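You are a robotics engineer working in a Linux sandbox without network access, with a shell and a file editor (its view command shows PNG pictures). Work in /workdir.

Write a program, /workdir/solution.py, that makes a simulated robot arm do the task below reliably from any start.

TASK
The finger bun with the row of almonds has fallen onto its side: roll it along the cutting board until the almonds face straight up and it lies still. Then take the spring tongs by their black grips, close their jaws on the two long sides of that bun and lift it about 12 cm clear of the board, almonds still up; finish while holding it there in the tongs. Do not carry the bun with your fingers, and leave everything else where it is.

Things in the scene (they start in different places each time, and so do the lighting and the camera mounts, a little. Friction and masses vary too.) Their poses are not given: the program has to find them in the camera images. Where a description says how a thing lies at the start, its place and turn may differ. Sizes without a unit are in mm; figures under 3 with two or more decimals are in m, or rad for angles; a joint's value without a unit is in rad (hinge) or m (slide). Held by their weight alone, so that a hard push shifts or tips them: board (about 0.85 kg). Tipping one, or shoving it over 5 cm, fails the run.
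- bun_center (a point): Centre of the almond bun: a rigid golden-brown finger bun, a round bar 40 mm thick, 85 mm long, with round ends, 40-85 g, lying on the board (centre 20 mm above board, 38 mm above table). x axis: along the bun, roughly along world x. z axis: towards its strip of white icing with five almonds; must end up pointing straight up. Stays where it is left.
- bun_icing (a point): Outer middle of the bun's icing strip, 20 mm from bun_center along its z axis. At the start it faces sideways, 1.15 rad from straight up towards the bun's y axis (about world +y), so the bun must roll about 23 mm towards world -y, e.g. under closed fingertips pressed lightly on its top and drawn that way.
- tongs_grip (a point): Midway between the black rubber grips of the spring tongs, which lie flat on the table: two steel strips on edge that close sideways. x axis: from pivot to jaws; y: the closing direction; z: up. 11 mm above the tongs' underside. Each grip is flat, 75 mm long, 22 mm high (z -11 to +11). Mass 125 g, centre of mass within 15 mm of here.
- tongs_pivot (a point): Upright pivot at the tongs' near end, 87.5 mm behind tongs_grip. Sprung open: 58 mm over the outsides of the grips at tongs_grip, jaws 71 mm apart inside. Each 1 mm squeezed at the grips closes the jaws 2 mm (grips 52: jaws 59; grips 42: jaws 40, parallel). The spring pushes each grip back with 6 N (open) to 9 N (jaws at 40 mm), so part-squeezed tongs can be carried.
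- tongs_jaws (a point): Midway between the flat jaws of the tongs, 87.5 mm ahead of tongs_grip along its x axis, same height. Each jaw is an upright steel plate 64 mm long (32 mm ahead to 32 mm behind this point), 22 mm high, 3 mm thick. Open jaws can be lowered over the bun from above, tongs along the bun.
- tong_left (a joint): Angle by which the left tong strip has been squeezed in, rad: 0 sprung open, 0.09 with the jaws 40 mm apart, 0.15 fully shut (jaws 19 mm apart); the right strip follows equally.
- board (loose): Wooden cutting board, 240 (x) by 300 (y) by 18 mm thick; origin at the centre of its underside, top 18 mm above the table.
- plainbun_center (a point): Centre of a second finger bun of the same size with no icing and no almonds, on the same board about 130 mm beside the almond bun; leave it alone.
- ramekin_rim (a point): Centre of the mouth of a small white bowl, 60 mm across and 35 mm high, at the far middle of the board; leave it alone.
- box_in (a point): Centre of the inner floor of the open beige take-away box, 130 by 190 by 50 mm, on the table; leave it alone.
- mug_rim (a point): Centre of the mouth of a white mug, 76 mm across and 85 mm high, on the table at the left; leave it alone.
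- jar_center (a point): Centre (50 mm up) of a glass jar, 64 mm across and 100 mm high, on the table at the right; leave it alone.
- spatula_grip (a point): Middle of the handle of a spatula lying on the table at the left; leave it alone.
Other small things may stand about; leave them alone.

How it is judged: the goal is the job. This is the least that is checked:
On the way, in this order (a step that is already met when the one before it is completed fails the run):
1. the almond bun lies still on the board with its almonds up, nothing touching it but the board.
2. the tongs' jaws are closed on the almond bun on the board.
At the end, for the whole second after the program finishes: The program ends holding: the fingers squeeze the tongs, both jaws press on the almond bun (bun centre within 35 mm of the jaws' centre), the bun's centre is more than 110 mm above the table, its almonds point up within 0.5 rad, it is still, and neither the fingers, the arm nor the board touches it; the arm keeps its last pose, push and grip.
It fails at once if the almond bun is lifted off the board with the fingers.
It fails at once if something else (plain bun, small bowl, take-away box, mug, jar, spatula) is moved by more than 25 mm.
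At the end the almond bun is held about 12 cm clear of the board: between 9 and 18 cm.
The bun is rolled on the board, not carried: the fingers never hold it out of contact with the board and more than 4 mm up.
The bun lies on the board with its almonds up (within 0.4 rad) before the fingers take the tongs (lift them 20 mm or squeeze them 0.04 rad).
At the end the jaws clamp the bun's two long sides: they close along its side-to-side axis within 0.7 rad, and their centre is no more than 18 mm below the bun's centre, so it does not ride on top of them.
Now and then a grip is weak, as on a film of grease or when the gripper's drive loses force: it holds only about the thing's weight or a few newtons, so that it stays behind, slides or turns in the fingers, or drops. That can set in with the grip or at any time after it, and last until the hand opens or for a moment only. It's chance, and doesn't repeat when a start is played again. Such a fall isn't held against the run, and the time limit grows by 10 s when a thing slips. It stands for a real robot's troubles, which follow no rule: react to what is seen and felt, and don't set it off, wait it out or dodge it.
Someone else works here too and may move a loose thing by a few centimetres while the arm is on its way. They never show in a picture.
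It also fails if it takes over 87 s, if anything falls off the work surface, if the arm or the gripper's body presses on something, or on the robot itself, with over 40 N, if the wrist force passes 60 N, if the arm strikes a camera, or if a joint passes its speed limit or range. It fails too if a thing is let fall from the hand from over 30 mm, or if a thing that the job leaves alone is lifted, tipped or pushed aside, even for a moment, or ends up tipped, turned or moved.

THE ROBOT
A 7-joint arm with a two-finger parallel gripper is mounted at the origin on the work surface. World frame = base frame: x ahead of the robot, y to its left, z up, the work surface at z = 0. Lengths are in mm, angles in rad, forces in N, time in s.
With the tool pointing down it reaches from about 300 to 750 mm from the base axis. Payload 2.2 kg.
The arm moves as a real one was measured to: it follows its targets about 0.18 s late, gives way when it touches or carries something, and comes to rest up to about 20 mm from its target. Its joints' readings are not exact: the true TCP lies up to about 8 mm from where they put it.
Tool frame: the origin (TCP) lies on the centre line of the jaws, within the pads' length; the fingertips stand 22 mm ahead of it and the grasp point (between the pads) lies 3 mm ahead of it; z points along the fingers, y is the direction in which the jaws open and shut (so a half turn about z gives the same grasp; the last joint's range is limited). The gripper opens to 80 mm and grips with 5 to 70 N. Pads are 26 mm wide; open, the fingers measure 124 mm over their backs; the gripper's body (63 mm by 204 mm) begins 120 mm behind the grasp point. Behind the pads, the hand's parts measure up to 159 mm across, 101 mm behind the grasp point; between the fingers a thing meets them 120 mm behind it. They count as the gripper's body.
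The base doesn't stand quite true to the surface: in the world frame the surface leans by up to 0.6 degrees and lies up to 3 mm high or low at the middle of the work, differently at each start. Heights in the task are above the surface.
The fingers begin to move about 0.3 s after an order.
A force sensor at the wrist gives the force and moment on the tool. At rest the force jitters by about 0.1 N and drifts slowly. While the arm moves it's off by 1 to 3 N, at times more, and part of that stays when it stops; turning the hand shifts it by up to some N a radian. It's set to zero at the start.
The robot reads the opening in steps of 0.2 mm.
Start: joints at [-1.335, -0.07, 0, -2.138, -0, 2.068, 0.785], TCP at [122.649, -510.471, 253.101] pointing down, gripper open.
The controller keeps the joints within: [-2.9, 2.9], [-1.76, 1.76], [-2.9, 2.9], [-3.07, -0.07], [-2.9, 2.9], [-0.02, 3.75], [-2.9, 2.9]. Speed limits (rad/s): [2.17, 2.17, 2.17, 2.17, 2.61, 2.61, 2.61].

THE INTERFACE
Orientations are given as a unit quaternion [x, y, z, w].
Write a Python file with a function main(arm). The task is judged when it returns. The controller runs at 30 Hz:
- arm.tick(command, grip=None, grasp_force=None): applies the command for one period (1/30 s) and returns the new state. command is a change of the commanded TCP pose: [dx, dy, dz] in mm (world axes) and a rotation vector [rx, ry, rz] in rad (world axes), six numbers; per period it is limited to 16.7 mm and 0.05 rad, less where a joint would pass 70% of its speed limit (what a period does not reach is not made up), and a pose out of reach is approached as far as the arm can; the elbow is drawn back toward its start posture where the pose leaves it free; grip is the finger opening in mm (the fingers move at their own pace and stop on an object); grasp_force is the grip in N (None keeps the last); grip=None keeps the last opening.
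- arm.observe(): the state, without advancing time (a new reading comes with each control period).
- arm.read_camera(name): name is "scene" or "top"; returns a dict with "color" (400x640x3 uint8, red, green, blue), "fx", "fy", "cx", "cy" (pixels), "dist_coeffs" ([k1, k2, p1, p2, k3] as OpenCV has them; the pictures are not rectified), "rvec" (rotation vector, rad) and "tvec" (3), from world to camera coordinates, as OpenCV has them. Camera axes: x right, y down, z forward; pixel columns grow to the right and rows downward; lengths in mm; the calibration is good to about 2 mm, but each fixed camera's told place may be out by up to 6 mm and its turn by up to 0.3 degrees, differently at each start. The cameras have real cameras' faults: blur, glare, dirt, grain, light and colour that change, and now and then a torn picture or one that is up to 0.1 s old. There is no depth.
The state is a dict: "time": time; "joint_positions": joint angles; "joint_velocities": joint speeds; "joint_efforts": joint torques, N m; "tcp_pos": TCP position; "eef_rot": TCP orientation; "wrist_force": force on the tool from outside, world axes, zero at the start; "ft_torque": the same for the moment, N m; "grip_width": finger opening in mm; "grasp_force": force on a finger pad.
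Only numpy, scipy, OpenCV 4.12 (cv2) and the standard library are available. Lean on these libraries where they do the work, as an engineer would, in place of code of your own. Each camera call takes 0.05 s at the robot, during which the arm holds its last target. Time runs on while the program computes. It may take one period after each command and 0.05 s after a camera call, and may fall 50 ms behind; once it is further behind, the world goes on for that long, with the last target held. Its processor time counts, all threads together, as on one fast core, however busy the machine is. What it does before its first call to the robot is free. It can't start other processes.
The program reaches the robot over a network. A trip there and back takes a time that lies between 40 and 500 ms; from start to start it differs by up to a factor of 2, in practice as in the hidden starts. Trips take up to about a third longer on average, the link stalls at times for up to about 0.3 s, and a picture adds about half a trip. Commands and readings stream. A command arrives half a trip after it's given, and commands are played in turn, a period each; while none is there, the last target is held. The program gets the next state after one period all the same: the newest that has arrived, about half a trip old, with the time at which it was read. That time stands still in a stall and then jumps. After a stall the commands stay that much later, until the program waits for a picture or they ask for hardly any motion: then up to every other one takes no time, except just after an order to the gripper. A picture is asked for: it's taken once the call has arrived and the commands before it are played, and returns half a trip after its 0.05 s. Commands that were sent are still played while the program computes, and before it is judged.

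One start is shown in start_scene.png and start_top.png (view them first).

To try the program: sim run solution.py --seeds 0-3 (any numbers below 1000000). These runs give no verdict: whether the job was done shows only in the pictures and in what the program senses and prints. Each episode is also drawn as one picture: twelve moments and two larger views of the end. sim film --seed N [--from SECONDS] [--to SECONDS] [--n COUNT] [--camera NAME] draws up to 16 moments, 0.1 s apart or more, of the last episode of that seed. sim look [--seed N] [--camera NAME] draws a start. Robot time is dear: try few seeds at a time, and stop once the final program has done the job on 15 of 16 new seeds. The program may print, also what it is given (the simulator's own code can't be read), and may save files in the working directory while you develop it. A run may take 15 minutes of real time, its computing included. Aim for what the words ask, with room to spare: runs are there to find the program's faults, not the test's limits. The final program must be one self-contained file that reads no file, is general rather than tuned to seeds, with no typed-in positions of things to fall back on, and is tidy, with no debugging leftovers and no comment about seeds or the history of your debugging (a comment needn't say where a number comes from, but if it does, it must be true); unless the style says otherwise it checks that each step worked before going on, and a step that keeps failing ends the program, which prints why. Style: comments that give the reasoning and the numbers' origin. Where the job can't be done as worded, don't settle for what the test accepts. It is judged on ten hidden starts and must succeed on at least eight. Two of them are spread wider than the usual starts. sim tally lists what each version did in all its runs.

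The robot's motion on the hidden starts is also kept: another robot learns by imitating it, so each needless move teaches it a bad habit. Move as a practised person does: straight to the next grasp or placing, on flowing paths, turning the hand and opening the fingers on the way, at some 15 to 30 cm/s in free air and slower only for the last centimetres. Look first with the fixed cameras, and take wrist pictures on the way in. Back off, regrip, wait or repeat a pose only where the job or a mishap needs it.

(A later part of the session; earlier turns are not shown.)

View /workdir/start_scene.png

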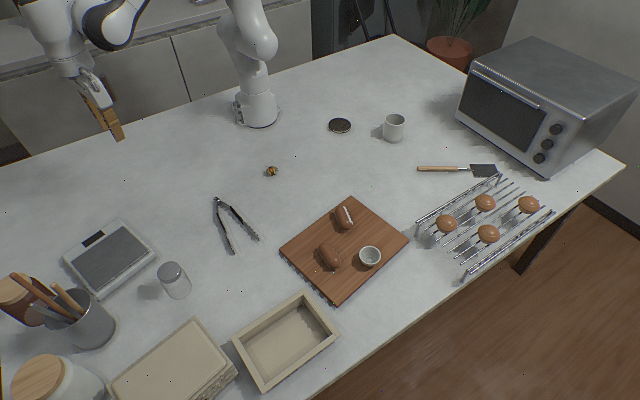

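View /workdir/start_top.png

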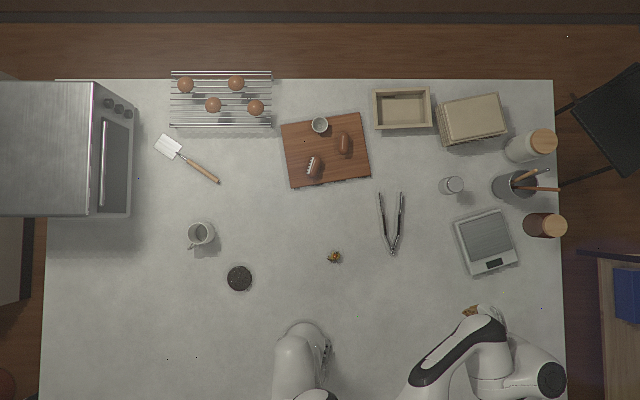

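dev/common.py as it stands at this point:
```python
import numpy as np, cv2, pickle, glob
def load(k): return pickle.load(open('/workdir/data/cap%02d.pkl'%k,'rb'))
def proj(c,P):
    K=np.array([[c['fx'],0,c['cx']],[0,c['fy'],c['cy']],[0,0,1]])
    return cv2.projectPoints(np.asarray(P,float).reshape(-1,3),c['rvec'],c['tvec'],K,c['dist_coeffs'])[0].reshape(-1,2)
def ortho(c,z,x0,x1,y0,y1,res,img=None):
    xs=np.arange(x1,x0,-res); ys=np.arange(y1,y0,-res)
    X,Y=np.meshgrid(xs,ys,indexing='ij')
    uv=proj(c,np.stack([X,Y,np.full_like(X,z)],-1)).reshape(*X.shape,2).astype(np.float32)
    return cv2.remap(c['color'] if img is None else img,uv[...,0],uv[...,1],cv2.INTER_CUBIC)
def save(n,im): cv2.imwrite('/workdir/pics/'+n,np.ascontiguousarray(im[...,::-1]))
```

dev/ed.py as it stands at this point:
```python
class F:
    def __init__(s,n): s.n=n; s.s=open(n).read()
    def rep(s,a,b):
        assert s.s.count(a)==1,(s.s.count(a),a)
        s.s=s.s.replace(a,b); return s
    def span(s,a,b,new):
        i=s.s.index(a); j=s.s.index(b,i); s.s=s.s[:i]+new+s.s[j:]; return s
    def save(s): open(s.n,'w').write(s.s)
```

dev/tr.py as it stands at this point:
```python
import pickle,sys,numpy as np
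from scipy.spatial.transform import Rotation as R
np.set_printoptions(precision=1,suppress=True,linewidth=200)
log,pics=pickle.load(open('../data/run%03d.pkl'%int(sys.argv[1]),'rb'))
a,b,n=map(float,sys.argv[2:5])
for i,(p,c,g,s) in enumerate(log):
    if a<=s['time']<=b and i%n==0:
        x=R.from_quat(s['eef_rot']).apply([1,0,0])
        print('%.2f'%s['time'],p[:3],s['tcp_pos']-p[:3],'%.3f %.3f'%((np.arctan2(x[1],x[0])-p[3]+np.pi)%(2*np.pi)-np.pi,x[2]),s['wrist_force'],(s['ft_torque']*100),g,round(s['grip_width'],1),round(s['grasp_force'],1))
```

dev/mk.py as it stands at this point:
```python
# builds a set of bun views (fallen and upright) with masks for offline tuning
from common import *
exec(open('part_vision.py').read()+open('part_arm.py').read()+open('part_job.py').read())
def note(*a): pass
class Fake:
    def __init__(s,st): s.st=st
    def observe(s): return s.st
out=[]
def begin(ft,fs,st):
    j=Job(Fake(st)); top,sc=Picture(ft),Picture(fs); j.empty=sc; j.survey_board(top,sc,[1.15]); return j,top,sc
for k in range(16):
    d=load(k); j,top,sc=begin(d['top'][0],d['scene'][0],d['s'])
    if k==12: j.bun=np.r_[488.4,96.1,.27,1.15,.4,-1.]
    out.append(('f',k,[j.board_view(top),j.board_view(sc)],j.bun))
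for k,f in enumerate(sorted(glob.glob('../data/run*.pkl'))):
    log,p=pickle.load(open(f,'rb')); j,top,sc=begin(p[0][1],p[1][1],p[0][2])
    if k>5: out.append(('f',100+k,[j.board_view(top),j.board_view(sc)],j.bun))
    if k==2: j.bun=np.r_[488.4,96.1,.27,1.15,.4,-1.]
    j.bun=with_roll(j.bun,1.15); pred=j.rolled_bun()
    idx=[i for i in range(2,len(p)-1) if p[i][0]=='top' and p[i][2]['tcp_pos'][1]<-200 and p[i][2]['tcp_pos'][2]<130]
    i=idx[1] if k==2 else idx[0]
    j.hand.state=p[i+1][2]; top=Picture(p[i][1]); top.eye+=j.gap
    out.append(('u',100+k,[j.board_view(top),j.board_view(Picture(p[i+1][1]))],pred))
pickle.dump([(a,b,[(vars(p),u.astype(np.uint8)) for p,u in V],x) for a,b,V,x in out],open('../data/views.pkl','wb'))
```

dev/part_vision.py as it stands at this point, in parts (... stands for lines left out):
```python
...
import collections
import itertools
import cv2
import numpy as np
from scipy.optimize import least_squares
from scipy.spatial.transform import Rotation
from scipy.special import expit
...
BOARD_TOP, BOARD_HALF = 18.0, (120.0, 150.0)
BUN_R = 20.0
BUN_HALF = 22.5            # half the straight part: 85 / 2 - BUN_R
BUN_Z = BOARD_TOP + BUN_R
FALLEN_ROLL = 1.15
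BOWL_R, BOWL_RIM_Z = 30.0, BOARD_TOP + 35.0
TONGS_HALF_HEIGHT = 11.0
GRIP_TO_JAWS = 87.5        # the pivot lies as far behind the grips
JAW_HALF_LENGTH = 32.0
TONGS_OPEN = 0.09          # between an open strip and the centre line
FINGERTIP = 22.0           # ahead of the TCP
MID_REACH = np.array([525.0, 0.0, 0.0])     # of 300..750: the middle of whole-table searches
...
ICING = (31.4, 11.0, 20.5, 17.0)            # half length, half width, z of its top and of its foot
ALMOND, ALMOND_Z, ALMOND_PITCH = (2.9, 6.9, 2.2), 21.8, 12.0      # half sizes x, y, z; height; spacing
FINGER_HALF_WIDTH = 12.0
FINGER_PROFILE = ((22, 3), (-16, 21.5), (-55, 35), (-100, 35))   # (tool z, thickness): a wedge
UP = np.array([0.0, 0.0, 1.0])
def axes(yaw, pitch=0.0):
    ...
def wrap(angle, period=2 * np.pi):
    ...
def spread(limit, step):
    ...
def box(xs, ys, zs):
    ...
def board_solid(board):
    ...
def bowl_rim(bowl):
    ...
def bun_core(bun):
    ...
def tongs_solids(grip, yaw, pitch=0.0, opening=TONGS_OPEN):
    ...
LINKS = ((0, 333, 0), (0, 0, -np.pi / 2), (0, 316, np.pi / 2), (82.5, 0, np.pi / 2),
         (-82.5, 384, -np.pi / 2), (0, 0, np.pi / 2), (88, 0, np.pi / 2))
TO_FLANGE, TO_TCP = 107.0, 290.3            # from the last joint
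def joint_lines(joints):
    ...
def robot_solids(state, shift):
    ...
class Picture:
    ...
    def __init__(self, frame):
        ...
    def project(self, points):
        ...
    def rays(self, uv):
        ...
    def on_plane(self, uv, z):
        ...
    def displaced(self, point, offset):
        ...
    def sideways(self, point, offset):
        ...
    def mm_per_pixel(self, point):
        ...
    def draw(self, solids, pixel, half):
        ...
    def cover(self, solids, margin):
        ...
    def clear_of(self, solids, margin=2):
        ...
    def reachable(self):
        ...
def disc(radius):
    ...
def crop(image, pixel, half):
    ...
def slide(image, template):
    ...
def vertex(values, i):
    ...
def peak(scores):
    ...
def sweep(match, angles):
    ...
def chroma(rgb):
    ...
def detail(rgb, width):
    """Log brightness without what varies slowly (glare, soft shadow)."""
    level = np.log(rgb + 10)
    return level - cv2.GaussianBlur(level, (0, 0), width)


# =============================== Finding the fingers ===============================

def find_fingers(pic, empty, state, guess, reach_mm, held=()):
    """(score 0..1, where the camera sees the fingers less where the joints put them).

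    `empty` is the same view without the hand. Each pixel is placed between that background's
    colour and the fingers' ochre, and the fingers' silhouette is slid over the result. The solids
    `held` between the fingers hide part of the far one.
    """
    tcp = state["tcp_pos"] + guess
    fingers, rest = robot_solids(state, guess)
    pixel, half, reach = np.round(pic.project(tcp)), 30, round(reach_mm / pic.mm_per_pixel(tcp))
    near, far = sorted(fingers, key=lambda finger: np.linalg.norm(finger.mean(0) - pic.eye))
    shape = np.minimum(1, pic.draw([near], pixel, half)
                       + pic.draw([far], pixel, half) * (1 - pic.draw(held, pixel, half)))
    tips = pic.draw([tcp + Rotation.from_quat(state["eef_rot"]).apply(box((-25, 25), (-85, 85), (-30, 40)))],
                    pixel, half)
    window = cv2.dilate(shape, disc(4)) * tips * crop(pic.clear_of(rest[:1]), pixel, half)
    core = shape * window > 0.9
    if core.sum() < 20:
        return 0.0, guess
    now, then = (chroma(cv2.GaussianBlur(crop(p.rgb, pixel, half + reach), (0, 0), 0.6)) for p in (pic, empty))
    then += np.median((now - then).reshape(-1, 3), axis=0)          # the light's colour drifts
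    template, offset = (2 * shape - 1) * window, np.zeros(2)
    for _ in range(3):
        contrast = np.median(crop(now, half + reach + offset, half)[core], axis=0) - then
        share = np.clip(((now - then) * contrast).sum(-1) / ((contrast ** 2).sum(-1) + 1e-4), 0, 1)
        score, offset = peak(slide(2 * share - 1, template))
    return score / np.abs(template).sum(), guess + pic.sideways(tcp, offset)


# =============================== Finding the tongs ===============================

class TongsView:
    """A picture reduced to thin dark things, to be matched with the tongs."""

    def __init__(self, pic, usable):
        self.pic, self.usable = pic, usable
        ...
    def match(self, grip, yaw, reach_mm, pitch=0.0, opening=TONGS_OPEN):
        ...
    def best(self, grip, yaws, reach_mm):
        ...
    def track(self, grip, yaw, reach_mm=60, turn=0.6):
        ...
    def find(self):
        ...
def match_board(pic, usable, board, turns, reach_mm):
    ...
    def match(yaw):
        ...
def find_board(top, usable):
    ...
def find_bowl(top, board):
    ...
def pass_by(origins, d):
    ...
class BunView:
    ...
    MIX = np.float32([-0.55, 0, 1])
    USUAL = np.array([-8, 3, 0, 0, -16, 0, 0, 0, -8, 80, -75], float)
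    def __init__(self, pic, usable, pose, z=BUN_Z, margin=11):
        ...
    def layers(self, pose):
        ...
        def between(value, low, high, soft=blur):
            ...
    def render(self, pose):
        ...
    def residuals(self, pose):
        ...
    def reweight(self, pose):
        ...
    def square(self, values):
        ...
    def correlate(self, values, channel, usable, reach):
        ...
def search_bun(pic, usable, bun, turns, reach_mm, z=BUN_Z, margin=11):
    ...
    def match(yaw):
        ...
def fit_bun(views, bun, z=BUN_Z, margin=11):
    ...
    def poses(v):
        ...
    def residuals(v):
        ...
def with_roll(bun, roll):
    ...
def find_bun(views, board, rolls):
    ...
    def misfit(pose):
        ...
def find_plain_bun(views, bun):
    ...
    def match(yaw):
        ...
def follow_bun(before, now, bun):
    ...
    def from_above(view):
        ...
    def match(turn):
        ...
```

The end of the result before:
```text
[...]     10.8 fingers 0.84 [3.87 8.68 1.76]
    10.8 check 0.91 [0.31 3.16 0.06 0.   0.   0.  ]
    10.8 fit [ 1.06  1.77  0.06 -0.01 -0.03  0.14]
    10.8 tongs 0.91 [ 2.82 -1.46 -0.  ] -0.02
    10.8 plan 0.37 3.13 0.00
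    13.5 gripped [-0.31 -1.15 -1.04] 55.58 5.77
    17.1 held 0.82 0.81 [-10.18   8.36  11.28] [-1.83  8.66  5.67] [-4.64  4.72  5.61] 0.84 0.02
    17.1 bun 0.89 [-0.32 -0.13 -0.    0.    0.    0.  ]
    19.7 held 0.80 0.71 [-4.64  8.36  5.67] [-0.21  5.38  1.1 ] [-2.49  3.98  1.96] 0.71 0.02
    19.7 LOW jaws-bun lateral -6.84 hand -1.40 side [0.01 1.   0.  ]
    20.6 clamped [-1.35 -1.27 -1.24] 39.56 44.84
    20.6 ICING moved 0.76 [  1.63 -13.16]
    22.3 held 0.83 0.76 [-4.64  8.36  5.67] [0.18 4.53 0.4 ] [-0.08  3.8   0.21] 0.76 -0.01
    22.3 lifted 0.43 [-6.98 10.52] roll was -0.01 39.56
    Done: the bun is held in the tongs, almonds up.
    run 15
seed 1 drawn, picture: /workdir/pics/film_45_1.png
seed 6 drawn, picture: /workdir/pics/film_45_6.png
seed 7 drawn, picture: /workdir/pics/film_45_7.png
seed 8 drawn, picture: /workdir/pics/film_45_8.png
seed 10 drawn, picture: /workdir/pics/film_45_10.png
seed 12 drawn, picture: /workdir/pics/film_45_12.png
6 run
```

```bash
cd /workdir/dev; cat > show3.py <<'E'
from common import *
import sys
from scipy.spatial.transform import Rotation as R
ims=[]
for k in sys.argv[1:]:
    log,pics=pickle.load(open('../data/run%03d.pkl'%int(k),'rb'))
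    sc=[p for p in pics[2:] if p[0]=='scene']
    s=sc[-3][2];x=R.from_quat(s['eef_rot']).apply([1,0,0]); x*=np.sign(x[0])
    for i,(n,c,t) in enumerate(sc[-4:]):
        p=proj(c,(t if i==3 else s)['tcp_pos']+x*65+[0,0,-5])[0]
        im=cv2.resize(cv2.getRectSubPix(c['color'],(70,54),tuple(np.round(p)+.5)),None,fx=6.5,fy=6.5,interpolation=cv2.INTER_CUBIC)
        ims.append(np.uint8(np.clip(im*(220/np.percentile(im,99)),0,255)))
        cv2.putText(ims[-1],'%s %.1f'%(k,t['time']),(5,20),0,.7,(255,255,0),2)
save('a.png',np.vstack([np.hstack(ims[i:i+4]) for i in range(0,len(ims),4)]))
E
python3 show3.py 10 14 15 13 11
```

View /workdir/pics/a.png

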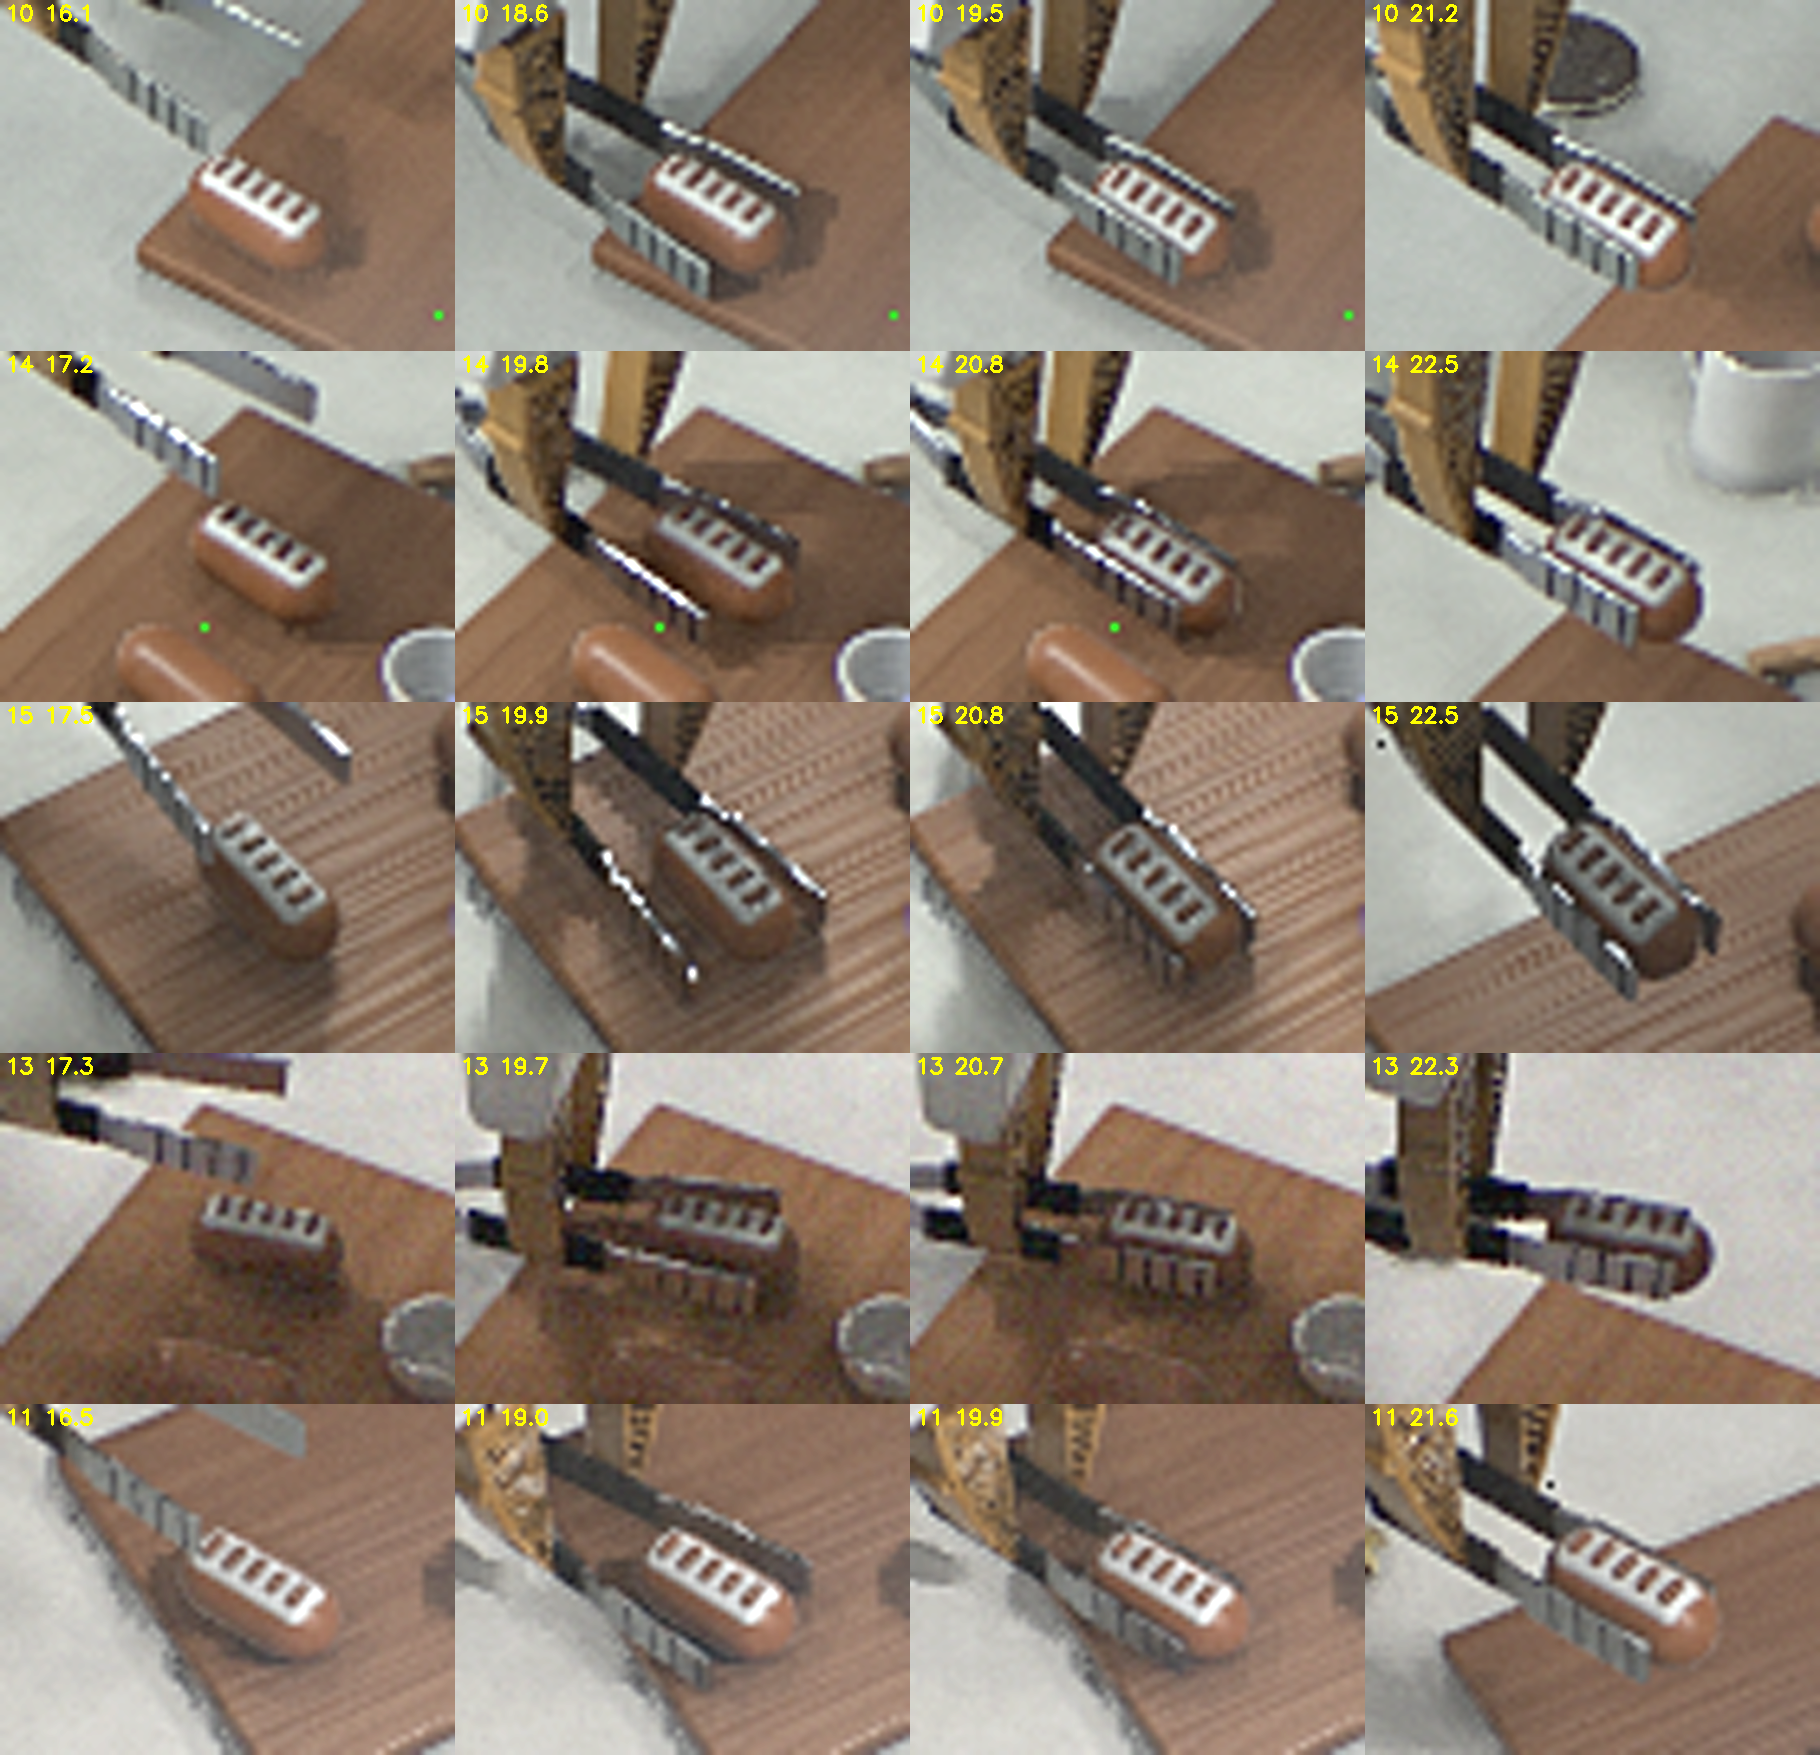

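```bash
cd /workdir/dev; cat > t10.py <<'E'
from common import *
exec(open('part_vision.py').read())
np.set_printoptions(precision=2,suppress=True,linewidth=220)
ims=[]
for k in (10,14,15,11,13,12):
    log,p=pickle.load(open('../data/run%03d.pkl'%k,'rb')); empty=Picture(p[1][1]); sc=[x for x in p[2:] if x[0]=='scene']
    for n,f,st in (sc[-3],sc[-2]):
        pic=Picture(f); Rm=Rotation.from_quat(st['eef_rot']).as_matrix(); yaw=np.arctan2(Rm[1,0],Rm[0,0]); pit=-np.arcsin(Rm[2,0])
        if np.cos(yaw)<0: yaw+=np.pi; pit=-pit
        op=.06 if st['grip_width']>50 else 0.
        g=st['tcp_pos']+Rm[:,2]*14.5
        s,seen=find_fingers(pic,empty,st,np.zeros(3),14,sum(tongs_solids(g,yaw,pit,op),[]))
        fi,rest=robot_solids(st,seen); g=g+seen
        print(k,seen,g)
        pix=np.round(pic.project(g+50*axes(yaw)[:,0])); im=crop(pic.rgb,pix,30); im=cv2.resize(np.uint8(np.clip(im*230/np.percentile(im,98),0,255)),None,fx=8,fy=8,interpolation=cv2.INTER_CUBIC)
        for x in sum(tongs_solids(g,yaw,pit,op),[])+fi:
            cv2.polylines(im,[cv2.convexHull(np.int32((pic.project(x)-pix+30.5)*8))],True,(0,255,0))
        ims.append(im)
save('a.png',np.vstack([np.hstack(ims[i:i+4]) for i in range(0,len(ims),4)]))
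ims=[]
for k in (15,11,6,0,1,10,14,13):
    log,p=pickle.load(open('../data/run%03d.pkl'%k,'rb')); empty=Picture(p[1][1]); n,f,st=p[2]; pic=Picture(f)
    s,seen=find_fingers(pic,empty,st,np.zeros(3),20); pix=np.round(pic.project(st['tcp_pos']))
    a,b=crop(pic.rgb,pix,24),crop(empty.rgb,pix,24)
    d=chroma(cv2.GaussianBlur(a,(0,0),.6))-chroma(cv2.GaussianBlur(b,(0,0),.6)); l=np.log(a+5)-np.log(b+5)
    for j,im in enumerate((a*230/np.percentile(a,98),b*230/np.percentile(a,98),128+d*1500,128+l*120)):
        im=cv2.resize(np.uint8(np.clip(im,0,255)),(245,245),interpolation=cv2.INTER_CUBIC)
        if j==0:
            for x in robot_solids(st,seen)[0]: cv2.polylines(im,[cv2.convexHull(np.int32((pic.project(x)-pix+24.5)*5))],True,(0,255,0))
        ims.append(im)
save('b.png',np.vstack([np.hstack(ims[i:i+8]) for i in range(0,len(ims),8)]))
E
python3 t10.py
```

View /workdir/pics/a.png

View /workdir/pics/b.png

```text
10 [ 1.75 -2.75 -2.5 ] [412.98  49.85  41.09]
10 [ 2.28 -3.08 -3.02] [413.65  48.64  40.62]
14 [ 1.29 -3.86 -2.98] [476.04 140.92  37.23]
14 [ 1.91 -4.62 -3.86] [476.77 139.74  36.29]
15 [0.31 5.31 2.49] [546.57 -34.22  42.68]
15 [-1.2   5.64  3.71] [545.05 -33.73  43.87]
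11 [-4.04  6.32  6.23] [ 463.08 -110.26   47.08]
11 [-2.9   4.74  4.58] [ 464.16 -112.16   45.41]
13 [-4.35 -2.2   1.98] [395.49 125.71  44.96]
13 [-6.3  -2.99  2.98] [393.77 124.51  45.99]
12 [-1.64 -0.88  0.73] [454.51  92.71  40.13]
12 [-2.03 -2.33  0.21] [453.86  92.13  39.51]
```

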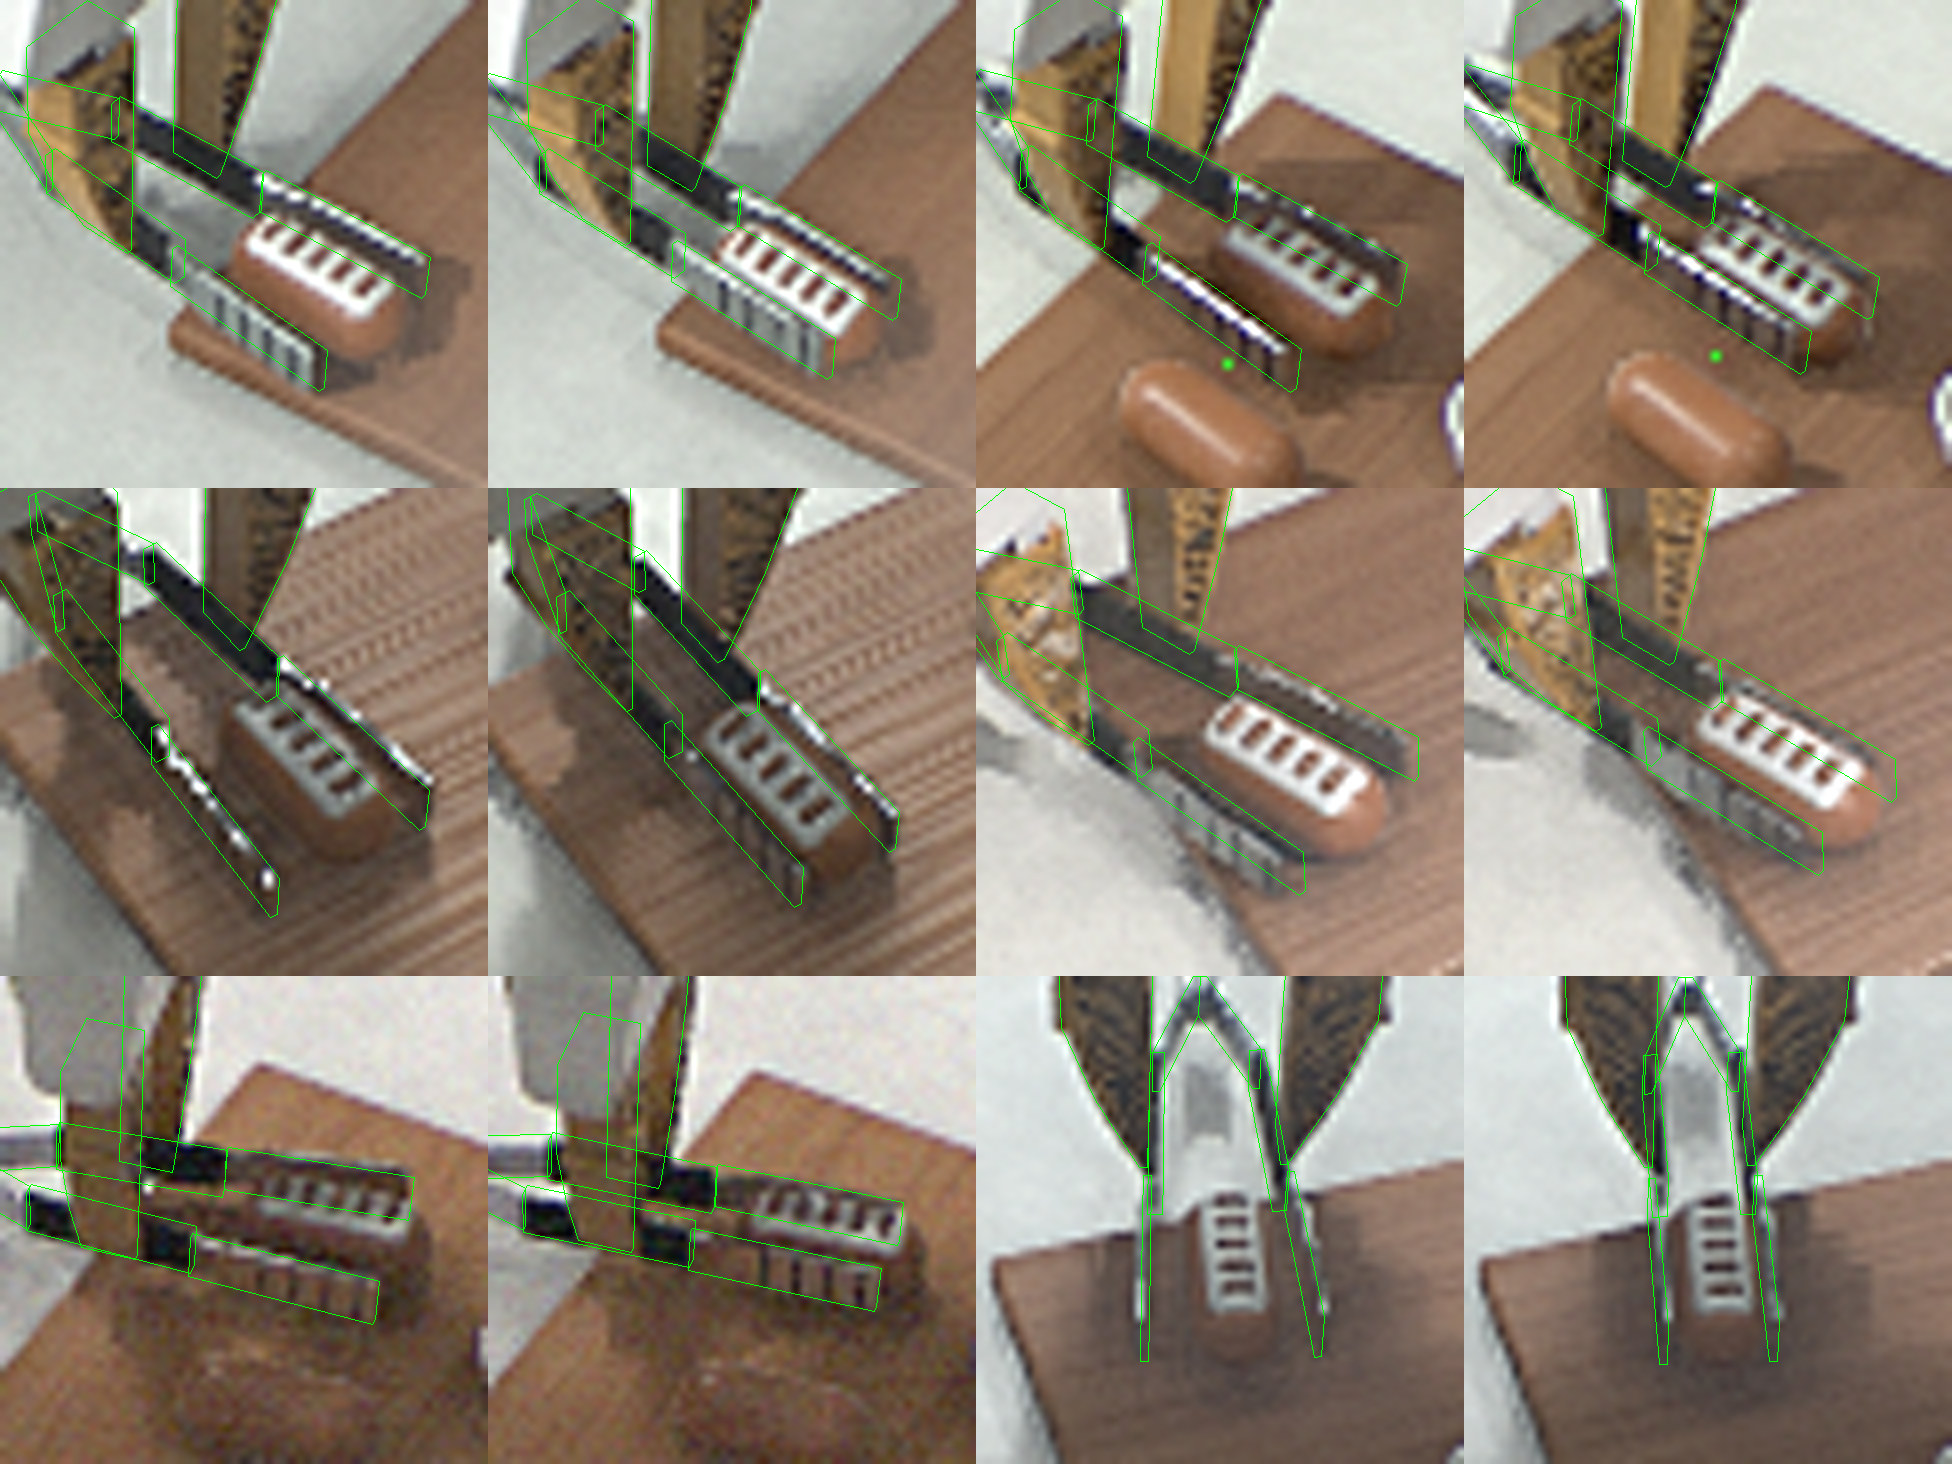

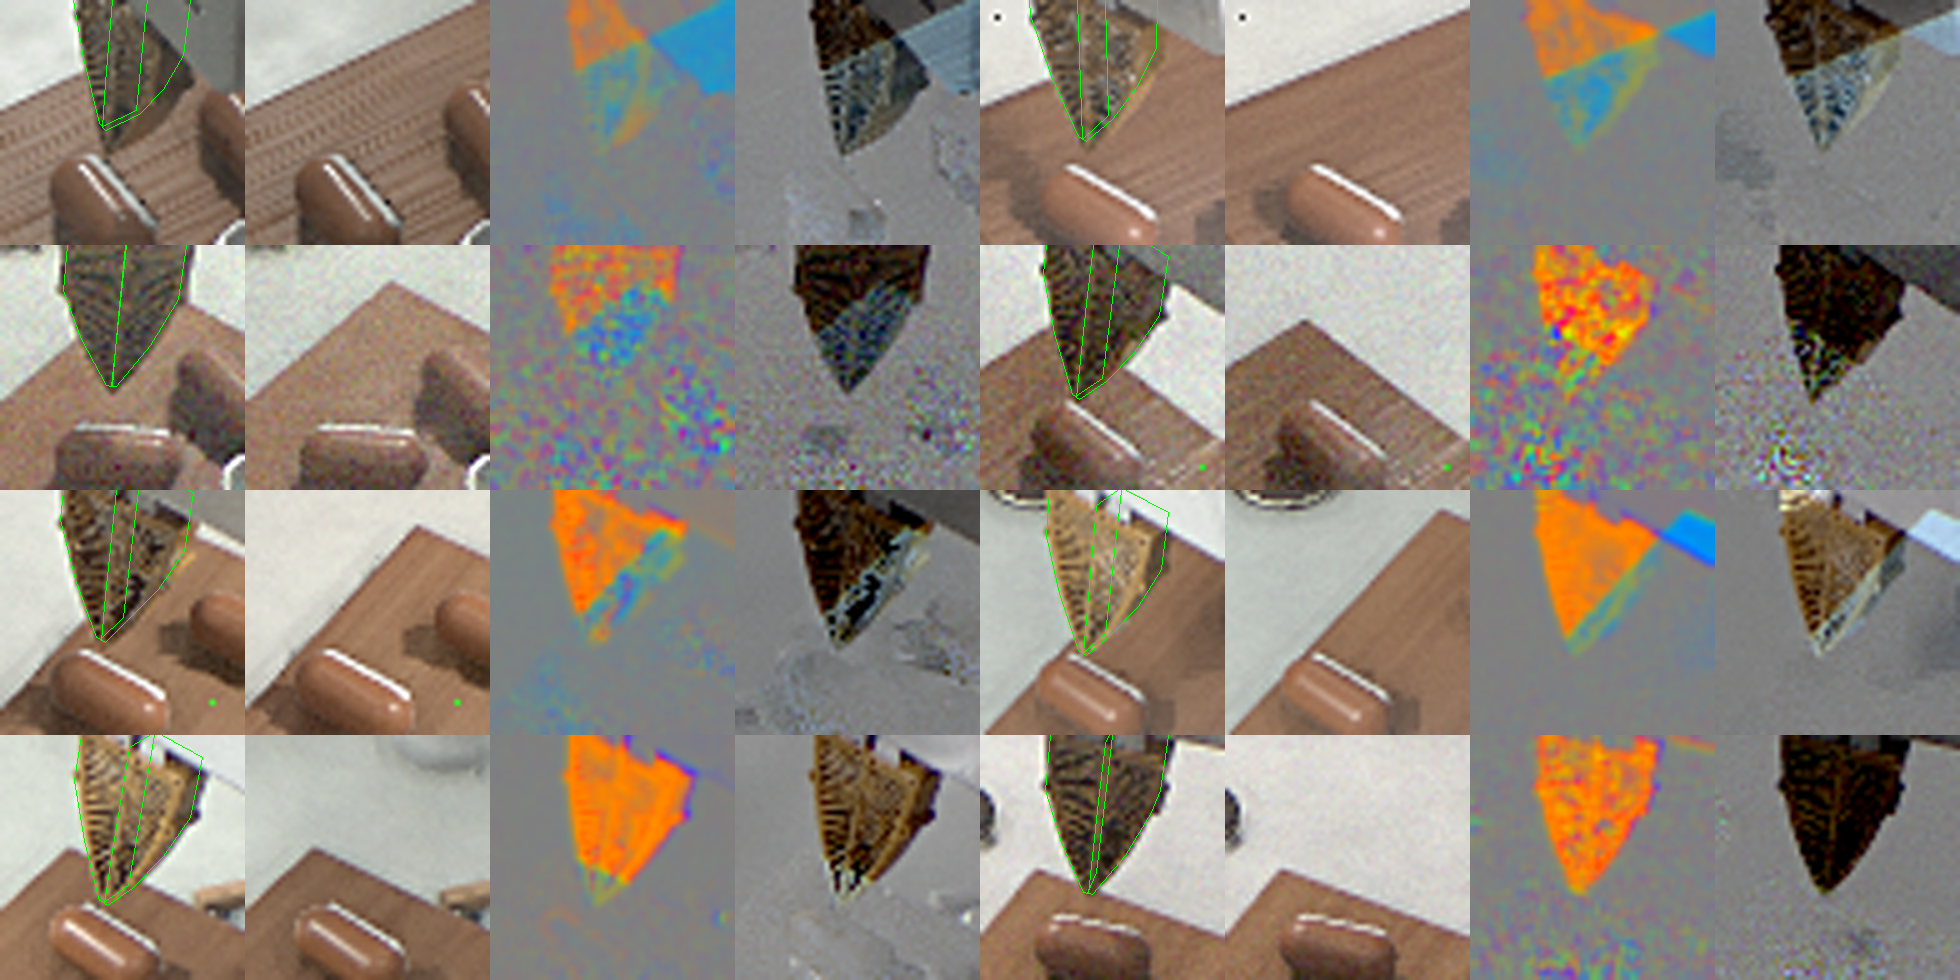

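```bash
cd /workdir/dev; python3 - <<'E'
from ed import F
f=F('part_vision.py')
f.span("def find_fingers(","# =============================== Finding the tongs",'''def find_fingers(pic, empty, state, guess, reach_mm, grips=(), steel=()):
    """(score 0..1, where the camera sees the fingers less where the joints put them).

    The fingers' silhouette is slid over what has changed since `empty`, the same view without the
    hand. The black `grips` of held tongs add to the silhouette; their `steel` mirrors whatever is
    around it and is left out.
    """
    tcp = state["tcp_pos"] + guess
    fingers, rest = robot_solids(state, guess)
    pixel, half, reach = np.round(pic.project(tcp)), 34, round(reach_mm / pic.mm_per_pixel(tcp))
    shape = pic.draw([*fingers, *grips], pixel, half)
    lower = tcp + Rotation.from_quat(state["eef_rot"]).apply(box((-45, 45), (-85, 85), (-40, 45)))
    window = cv2.dilate(shape, disc(4)) * pic.draw([lower], pixel, half) * crop(pic.clear_of(rest[:1]), pixel, half)
    window *= np.maximum(crop(pic.clear_of(steel, 1), pixel, half), shape > 0.9)

    now, then = (np.log(crop(p.rgb, pixel, half + reach) + 15) for p in (pic, empty))
    change = now - then
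    change -= np.median(change.reshape(-1, 3), axis=0)              # the light drifts
    shade = change.mean(-1)
    # The hand's shadow alters brightness but hardly hue, so hue counts for more.
    hue = np.linalg.norm(cv2.GaussianBlur(change - shade[..., None], (0, 0), 0.7), axis=-1)
    amount = np.hypot(2.5 * hue, shade)
    template, offset = (2 * shape - 1) * window, np.zeros(2)
    for _ in range(2):
        # Edges lie halfway between the change just inside the silhouette and that outside it.
        around = crop(amount, half + reach + offset, half)
        low, high = (np.percentile(around[part * window > 0.9], 40) for part in (1 - shape, shape))
        share = np.clip((amount - low) / np.clip(high - low, 0.15, CAP), 0, 1)
        score, offset = peak(slide(2 * share - 1, template))
    return score / np.abs(template).sum(), guess + pic.sideways(tcp, offset)


''').save()
E
cat > t11.py <<'E'
from common import *
import sys
CAP=float(sys.argv[1])
exec(open('part_vision.py').read())
np.set_printoptions(precision=1,suppress=True,linewidth=220)
ims=[]
for k in (10,14,15,11,13,12,6,0,1,8,9):
    log,p=pickle.load(open('../data/run%03d.pkl'%k,'rb')); empty=Picture(p[1][1]); sc=[x for x in p[2:] if x[0]=='scene']
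    out=[]
    for i,(n,f,st) in enumerate(sc):
        pic=Picture(f); Rm=Rotation.from_quat(st['eef_rot']).as_matrix(); yaw=np.arctan2(Rm[1,0],Rm[0,0]); pit=-np.arcsin(Rm[2,0])
        if np.cos(yaw)<0: yaw+=np.pi; pit=-pit
        op=.06 if st['grip_width']>50 else 0.
        g=st['tcp_pos']+Rm[:,2]*14.5; held=30<st['grip_width']<57
        seen=np.zeros(3)
        for it in range(2): s,seen=find_fingers(pic,empty,st,seen,16,*(tongs_solids(g+seen,yaw,pit,op) if held else ()))
        out.append('%.2f %s'%(s,pic.R[:2]@seen))
        if i in (0,1,2,3) and k>5 and len(ims)<28:
            pix=np.round(pic.project(g)); im=crop(pic.rgb,pix,26); im=cv2.resize(np.uint8(np.clip(im*230/np.percentile(im,98),0,255)),None,fx=5,fy=5,interpolation=cv2.INTER_CUBIC)
            for x in (tongs_solids(g+seen,yaw,pit,op)[0] if held else [])+robot_solids(st,seen)[0]:
                cv2.polylines(im,[cv2.convexHull(np.int32((pic.project(x)-pix+26.5)*5))],True,(0,255,0))
            ims.append(im)
    print(k,*out,sep=' | ')
save('a.png',np.vstack([np.hstack(ims[i:i+7]) for i in range(0,len(ims),7)]))
E
python3 t11.py 0.9; python3 t11.py 0.5
cat > t12.py <<'E'
from common import *
CAP=.6
exec(open('part_vision.py').read())
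np.set_printoptions(precision=2,suppress=True,linewidth=220)
for k in (10,14,15,11,13,12):
    log,p=pickle.load(open('../data/run%03d.pkl'%k,'rb')); empty=Picture(p[1][1]); sc=[x for x in p[2:] if x[0]=='scene']
    P=[]
    for n,f,st in sc[-4:-1]:
        pic=Picture(f); Rm=Rotation.from_quat(st['eef_rot']).as_matrix(); yaw=np.arctan2(Rm[1,0],Rm[0,0]); pit=-np.arcsin(Rm[2,0])
        if np.cos(yaw)<0: yaw+=np.pi; pit=-pit
        op=.06 if st['grip_width']>50 else 0.
        g=st['tcp_pos']+Rm[:,2]*14.5; seen=np.zeros(3)
        for it in range(2): s,seen=find_fingers(pic,empty,st,seen,16,*tongs_solids(g+seen,yaw,pit,op))
        P.append((pic,g,seen,yaw,pit,op))
    pic,g,seen,yaw,pit,op=P[2]; jaws=g+87.5*axes(yaw,pit)[:,0]; side=axes(yaw)[:,1]
    b0=search_bun(P[0][0],pic.clear_of([]),np.r_[(jaws+seen)[:2],yaw,0,0,0],np.zeros(1),16)[1]
    near=min(tongs_solids(g+seen,yaw,pit,op)[1][2:],key=lambda x:np.linalg.norm(x.mean(0)-pic.eye))
    u=pic.clear_of([near],1)
    s,b1=max((search_bun(pic,u,with_roll(b0,r)+np.r_[side[:2]*r*38,0,0,0,0],np.zeros(1),7,margin=0) for r in (-.45,-.3,-.15,0,.15)),key=lambda f:f[0])
    ic=((b1-b0)[:2]@side[:2]+21*np.sin(b1[3]))
    print(k,'%.2f'%s,b1[3],'icing moved %.1f -> jaws off %.1f'%(ic,ic*20/41),'| predicted from hover/low/clamped at z0=3:',
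      np.array([(jaws+q[2]-pic.on_plane(pic.project(np.r_[b0[:2],38]),41+q[2][2]))@side for q in P]),'per mm z %.2f'%((pic.on_plane(pic.project(jaws),39)-pic.on_plane(pic.project(jaws),38))@side))
E
python3 t12.py
```

View /workdir/pics/a.png

```text
10 | 0.77 [ -6.2 -11.1] | 0.82 [ 1.3 -0.8] | 0.87 [-2.8  4.7] | 0.85 [-1.3  2.6] | 0.84 [-1.   2.6] | 0.81 [-0.9  5.1]
14 | 0.85 [-2.   7.3] | 0.71 [3.6 1.2] | 0.80 [-2.7  8.9] | 0.86 [-1.3  6.2] | 0.87 [-1.2  5.9] | 0.82 [-1.2  7.5]
15 | 0.83 [ 2.7 -2.5] | 0.89 [ 7.9 -2.3] | 0.94 [ 6.1 -3.5] | 0.72 [ 3.7 -4.3] | 0.69 [ 3.2 -4.2] | 0.90 [ 3.8 -2.4]
11 | 0.76 [-3.6 -6.3] | 0.83 [ 3.4 -5.6] | 0.82 [ 2.8 -5.7] | 0.66 [-0.3 -8.9] | 0.61 [-0.2 -6.8] | 0.83 [ 0.8 -4.9]
13 | 0.95 [-4.1  0.2] | 0.72 [ 0.6 -6.6] | 0.79 [-2.7 -1. ] | 0.77 [-3.7 -4.5] | 0.80 [-4.4 -3.4] | 0.78 [-1.5 -1.3]
12 | 0.95 [-3.7  1.7] | 0.90 [2.7 1.2] | 0.75 [-0.9  0.5] | 0.85 [-1.2 -1.8] | 0.83 [-1.8 -0.7] | 0.74 [-1.8 -0.4]
6 | 0.78 [ -4.3 -10. ] | 0.81 [ 1.  -8.4] | 0.83 [-2.1 -8.6] | 0.85 [-6.4 -7.5]
0 | 0.83 [-5.5 -4. ] | 0.83 [-0.  -0.8] | 0.92 [-4.7 -0.3] | 0.60 [-6.4 -1.4] | 0.80 [-4.5  1.4]
1 | 0.71 [-5.2 -4.6] | 0.82 [ 2.  -1.3] | 0.89 [-2.2  0.9] | 0.78 [-2.7 -0.8] | 0.87 [-2.4  1.5]
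8 | 0.89 [-3.5 -7.2] | 0.88 [ 0.8 -5.8] | 0.81 [-2.8 -8.3] | 0.79 [-4.8 -6.6]
9 | 0.93 [-5.4 -3.1] | 0.55 [ 4.9 -9.5] | 0.94 [-0.4 -6.9] | 0.93 [-3.3 -5.8]
10 | 0.81 [-4.   0.2] | 0.89 [1.9 1.4] | 0.92 [-2.3  6.1] | 0.81 [-0.9  3.2] | 0.83 [-0.5  3.1] | 0.91 [-0.3  6.2]
14 | 0.90 [-2.5  8.5] | 0.74 [3.9 2.6] | 0.87 [-2.7  9.3] | 0.89 [-1.2  6.9] | 0.92 [-0.9  6.9] | 0.89 [-0.9  8.3]
15 | 0.83 [ 2.7 -2.5] | 0.92 [ 8.3 -1.5] | 0.94 [ 6.3 -2.7] | 0.72 [ 3.7 -3. ] | 0.71 [ 3.3 -3.3] | 0.89 [ 3.8 -1.8]
11 | 0.76 [-3.6 -6.3] | 0.87 [ 3.8 -4.6] | 0.88 [ 3.2 -5. ] | 0.68 [-0.1 -8.9] | 0.61 [-0.2 -6.8] | 0.91 [ 1.8 -3.7]
13 | 0.94 [-4.7  2.1] | 0.72 [ 0.7 -5.9] | 0.86 [-2.5 -0.9] | 0.75 [-3.2 -4.7] | 0.79 [-4.2 -3.2] | 0.83 [-1.6 -1. ]
12 | 0.95 [-4.   3.1] | 0.93 [2.8 2. ] | 0.85 [-0.9  1.2] | 0.82 [-1.4 -1.1] | 0.78 [-1.8 -0.3] | 0.82 [-2.   0.9]
6 | 0.82 [-4.1 -9.4] | 0.90 [ 1.1 -7.9] | 0.87 [-1.8 -8.2] | 0.93 [-4.8 -7.1]
0 | 0.89 [-5.9 -2.2] | 0.81 [ 0.3 -0.1] | 0.94 [-4.7  0.1] | 0.61 [-6.3 -0.6] | 0.88 [-4.6  1.6]
1 | 0.80 [-4.7 -1. ] | 0.86 [ 2.  -0.3] | 0.94 [-1.8  1.6] | 0.77 [-2.4 -0.6] | 0.92 [-1.5  2.4]
8 | 0.91 [-3.1 -6.2] | 0.91 [ 1.3 -4.9] | 0.85 [-3.  -7.6] | 0.84 [-4.9 -6.2]
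9 | 0.93 [-5.7 -1. ] | 0.48 [ 5.9 -9.1] | 0.95 [ 0.1 -6.5] | 0.95 [-3.  -5.4]
10 0.81 -0.45 icing moved -7.6 -> jaws off -3.7 | predicted from hover/low/clamped at z0=3: [-1.37  2.49  2.66] per mm z -0.78
14 0.89 -0.3 icing moved -8.0 -> jaws off -3.9 | predicted from hover/low/clamped at z0=3: [-2.48  1.26  1.49] per mm z -0.87
15 0.88 -0.3 icing moved -13.2 -> jaws off -6.4 | predicted from hover/low/clamped at z0=3: [-5.98 -7.76 -7.7 ] per mm z -0.48
11 0.86 0.0 icing moved -0.6 -> jaws off -0.3 | predicted from hover/low/clamped at z0=3: [2.33 4.06 1.88] per mm z -0.62
13 0.85 0.0 icing moved -4.9 -> jaws off -2.4 | predicted from hover/low/clamped at z0=3: [-2.93  2.11 -0.15] per mm z -1.07
12 0.75 0.0 icing moved -1.5 -> jaws off -0.7 | predicted from hover/low/clamped at z0=3: [-0.34 -0.47 -1.  ] per mm z -0.10
```

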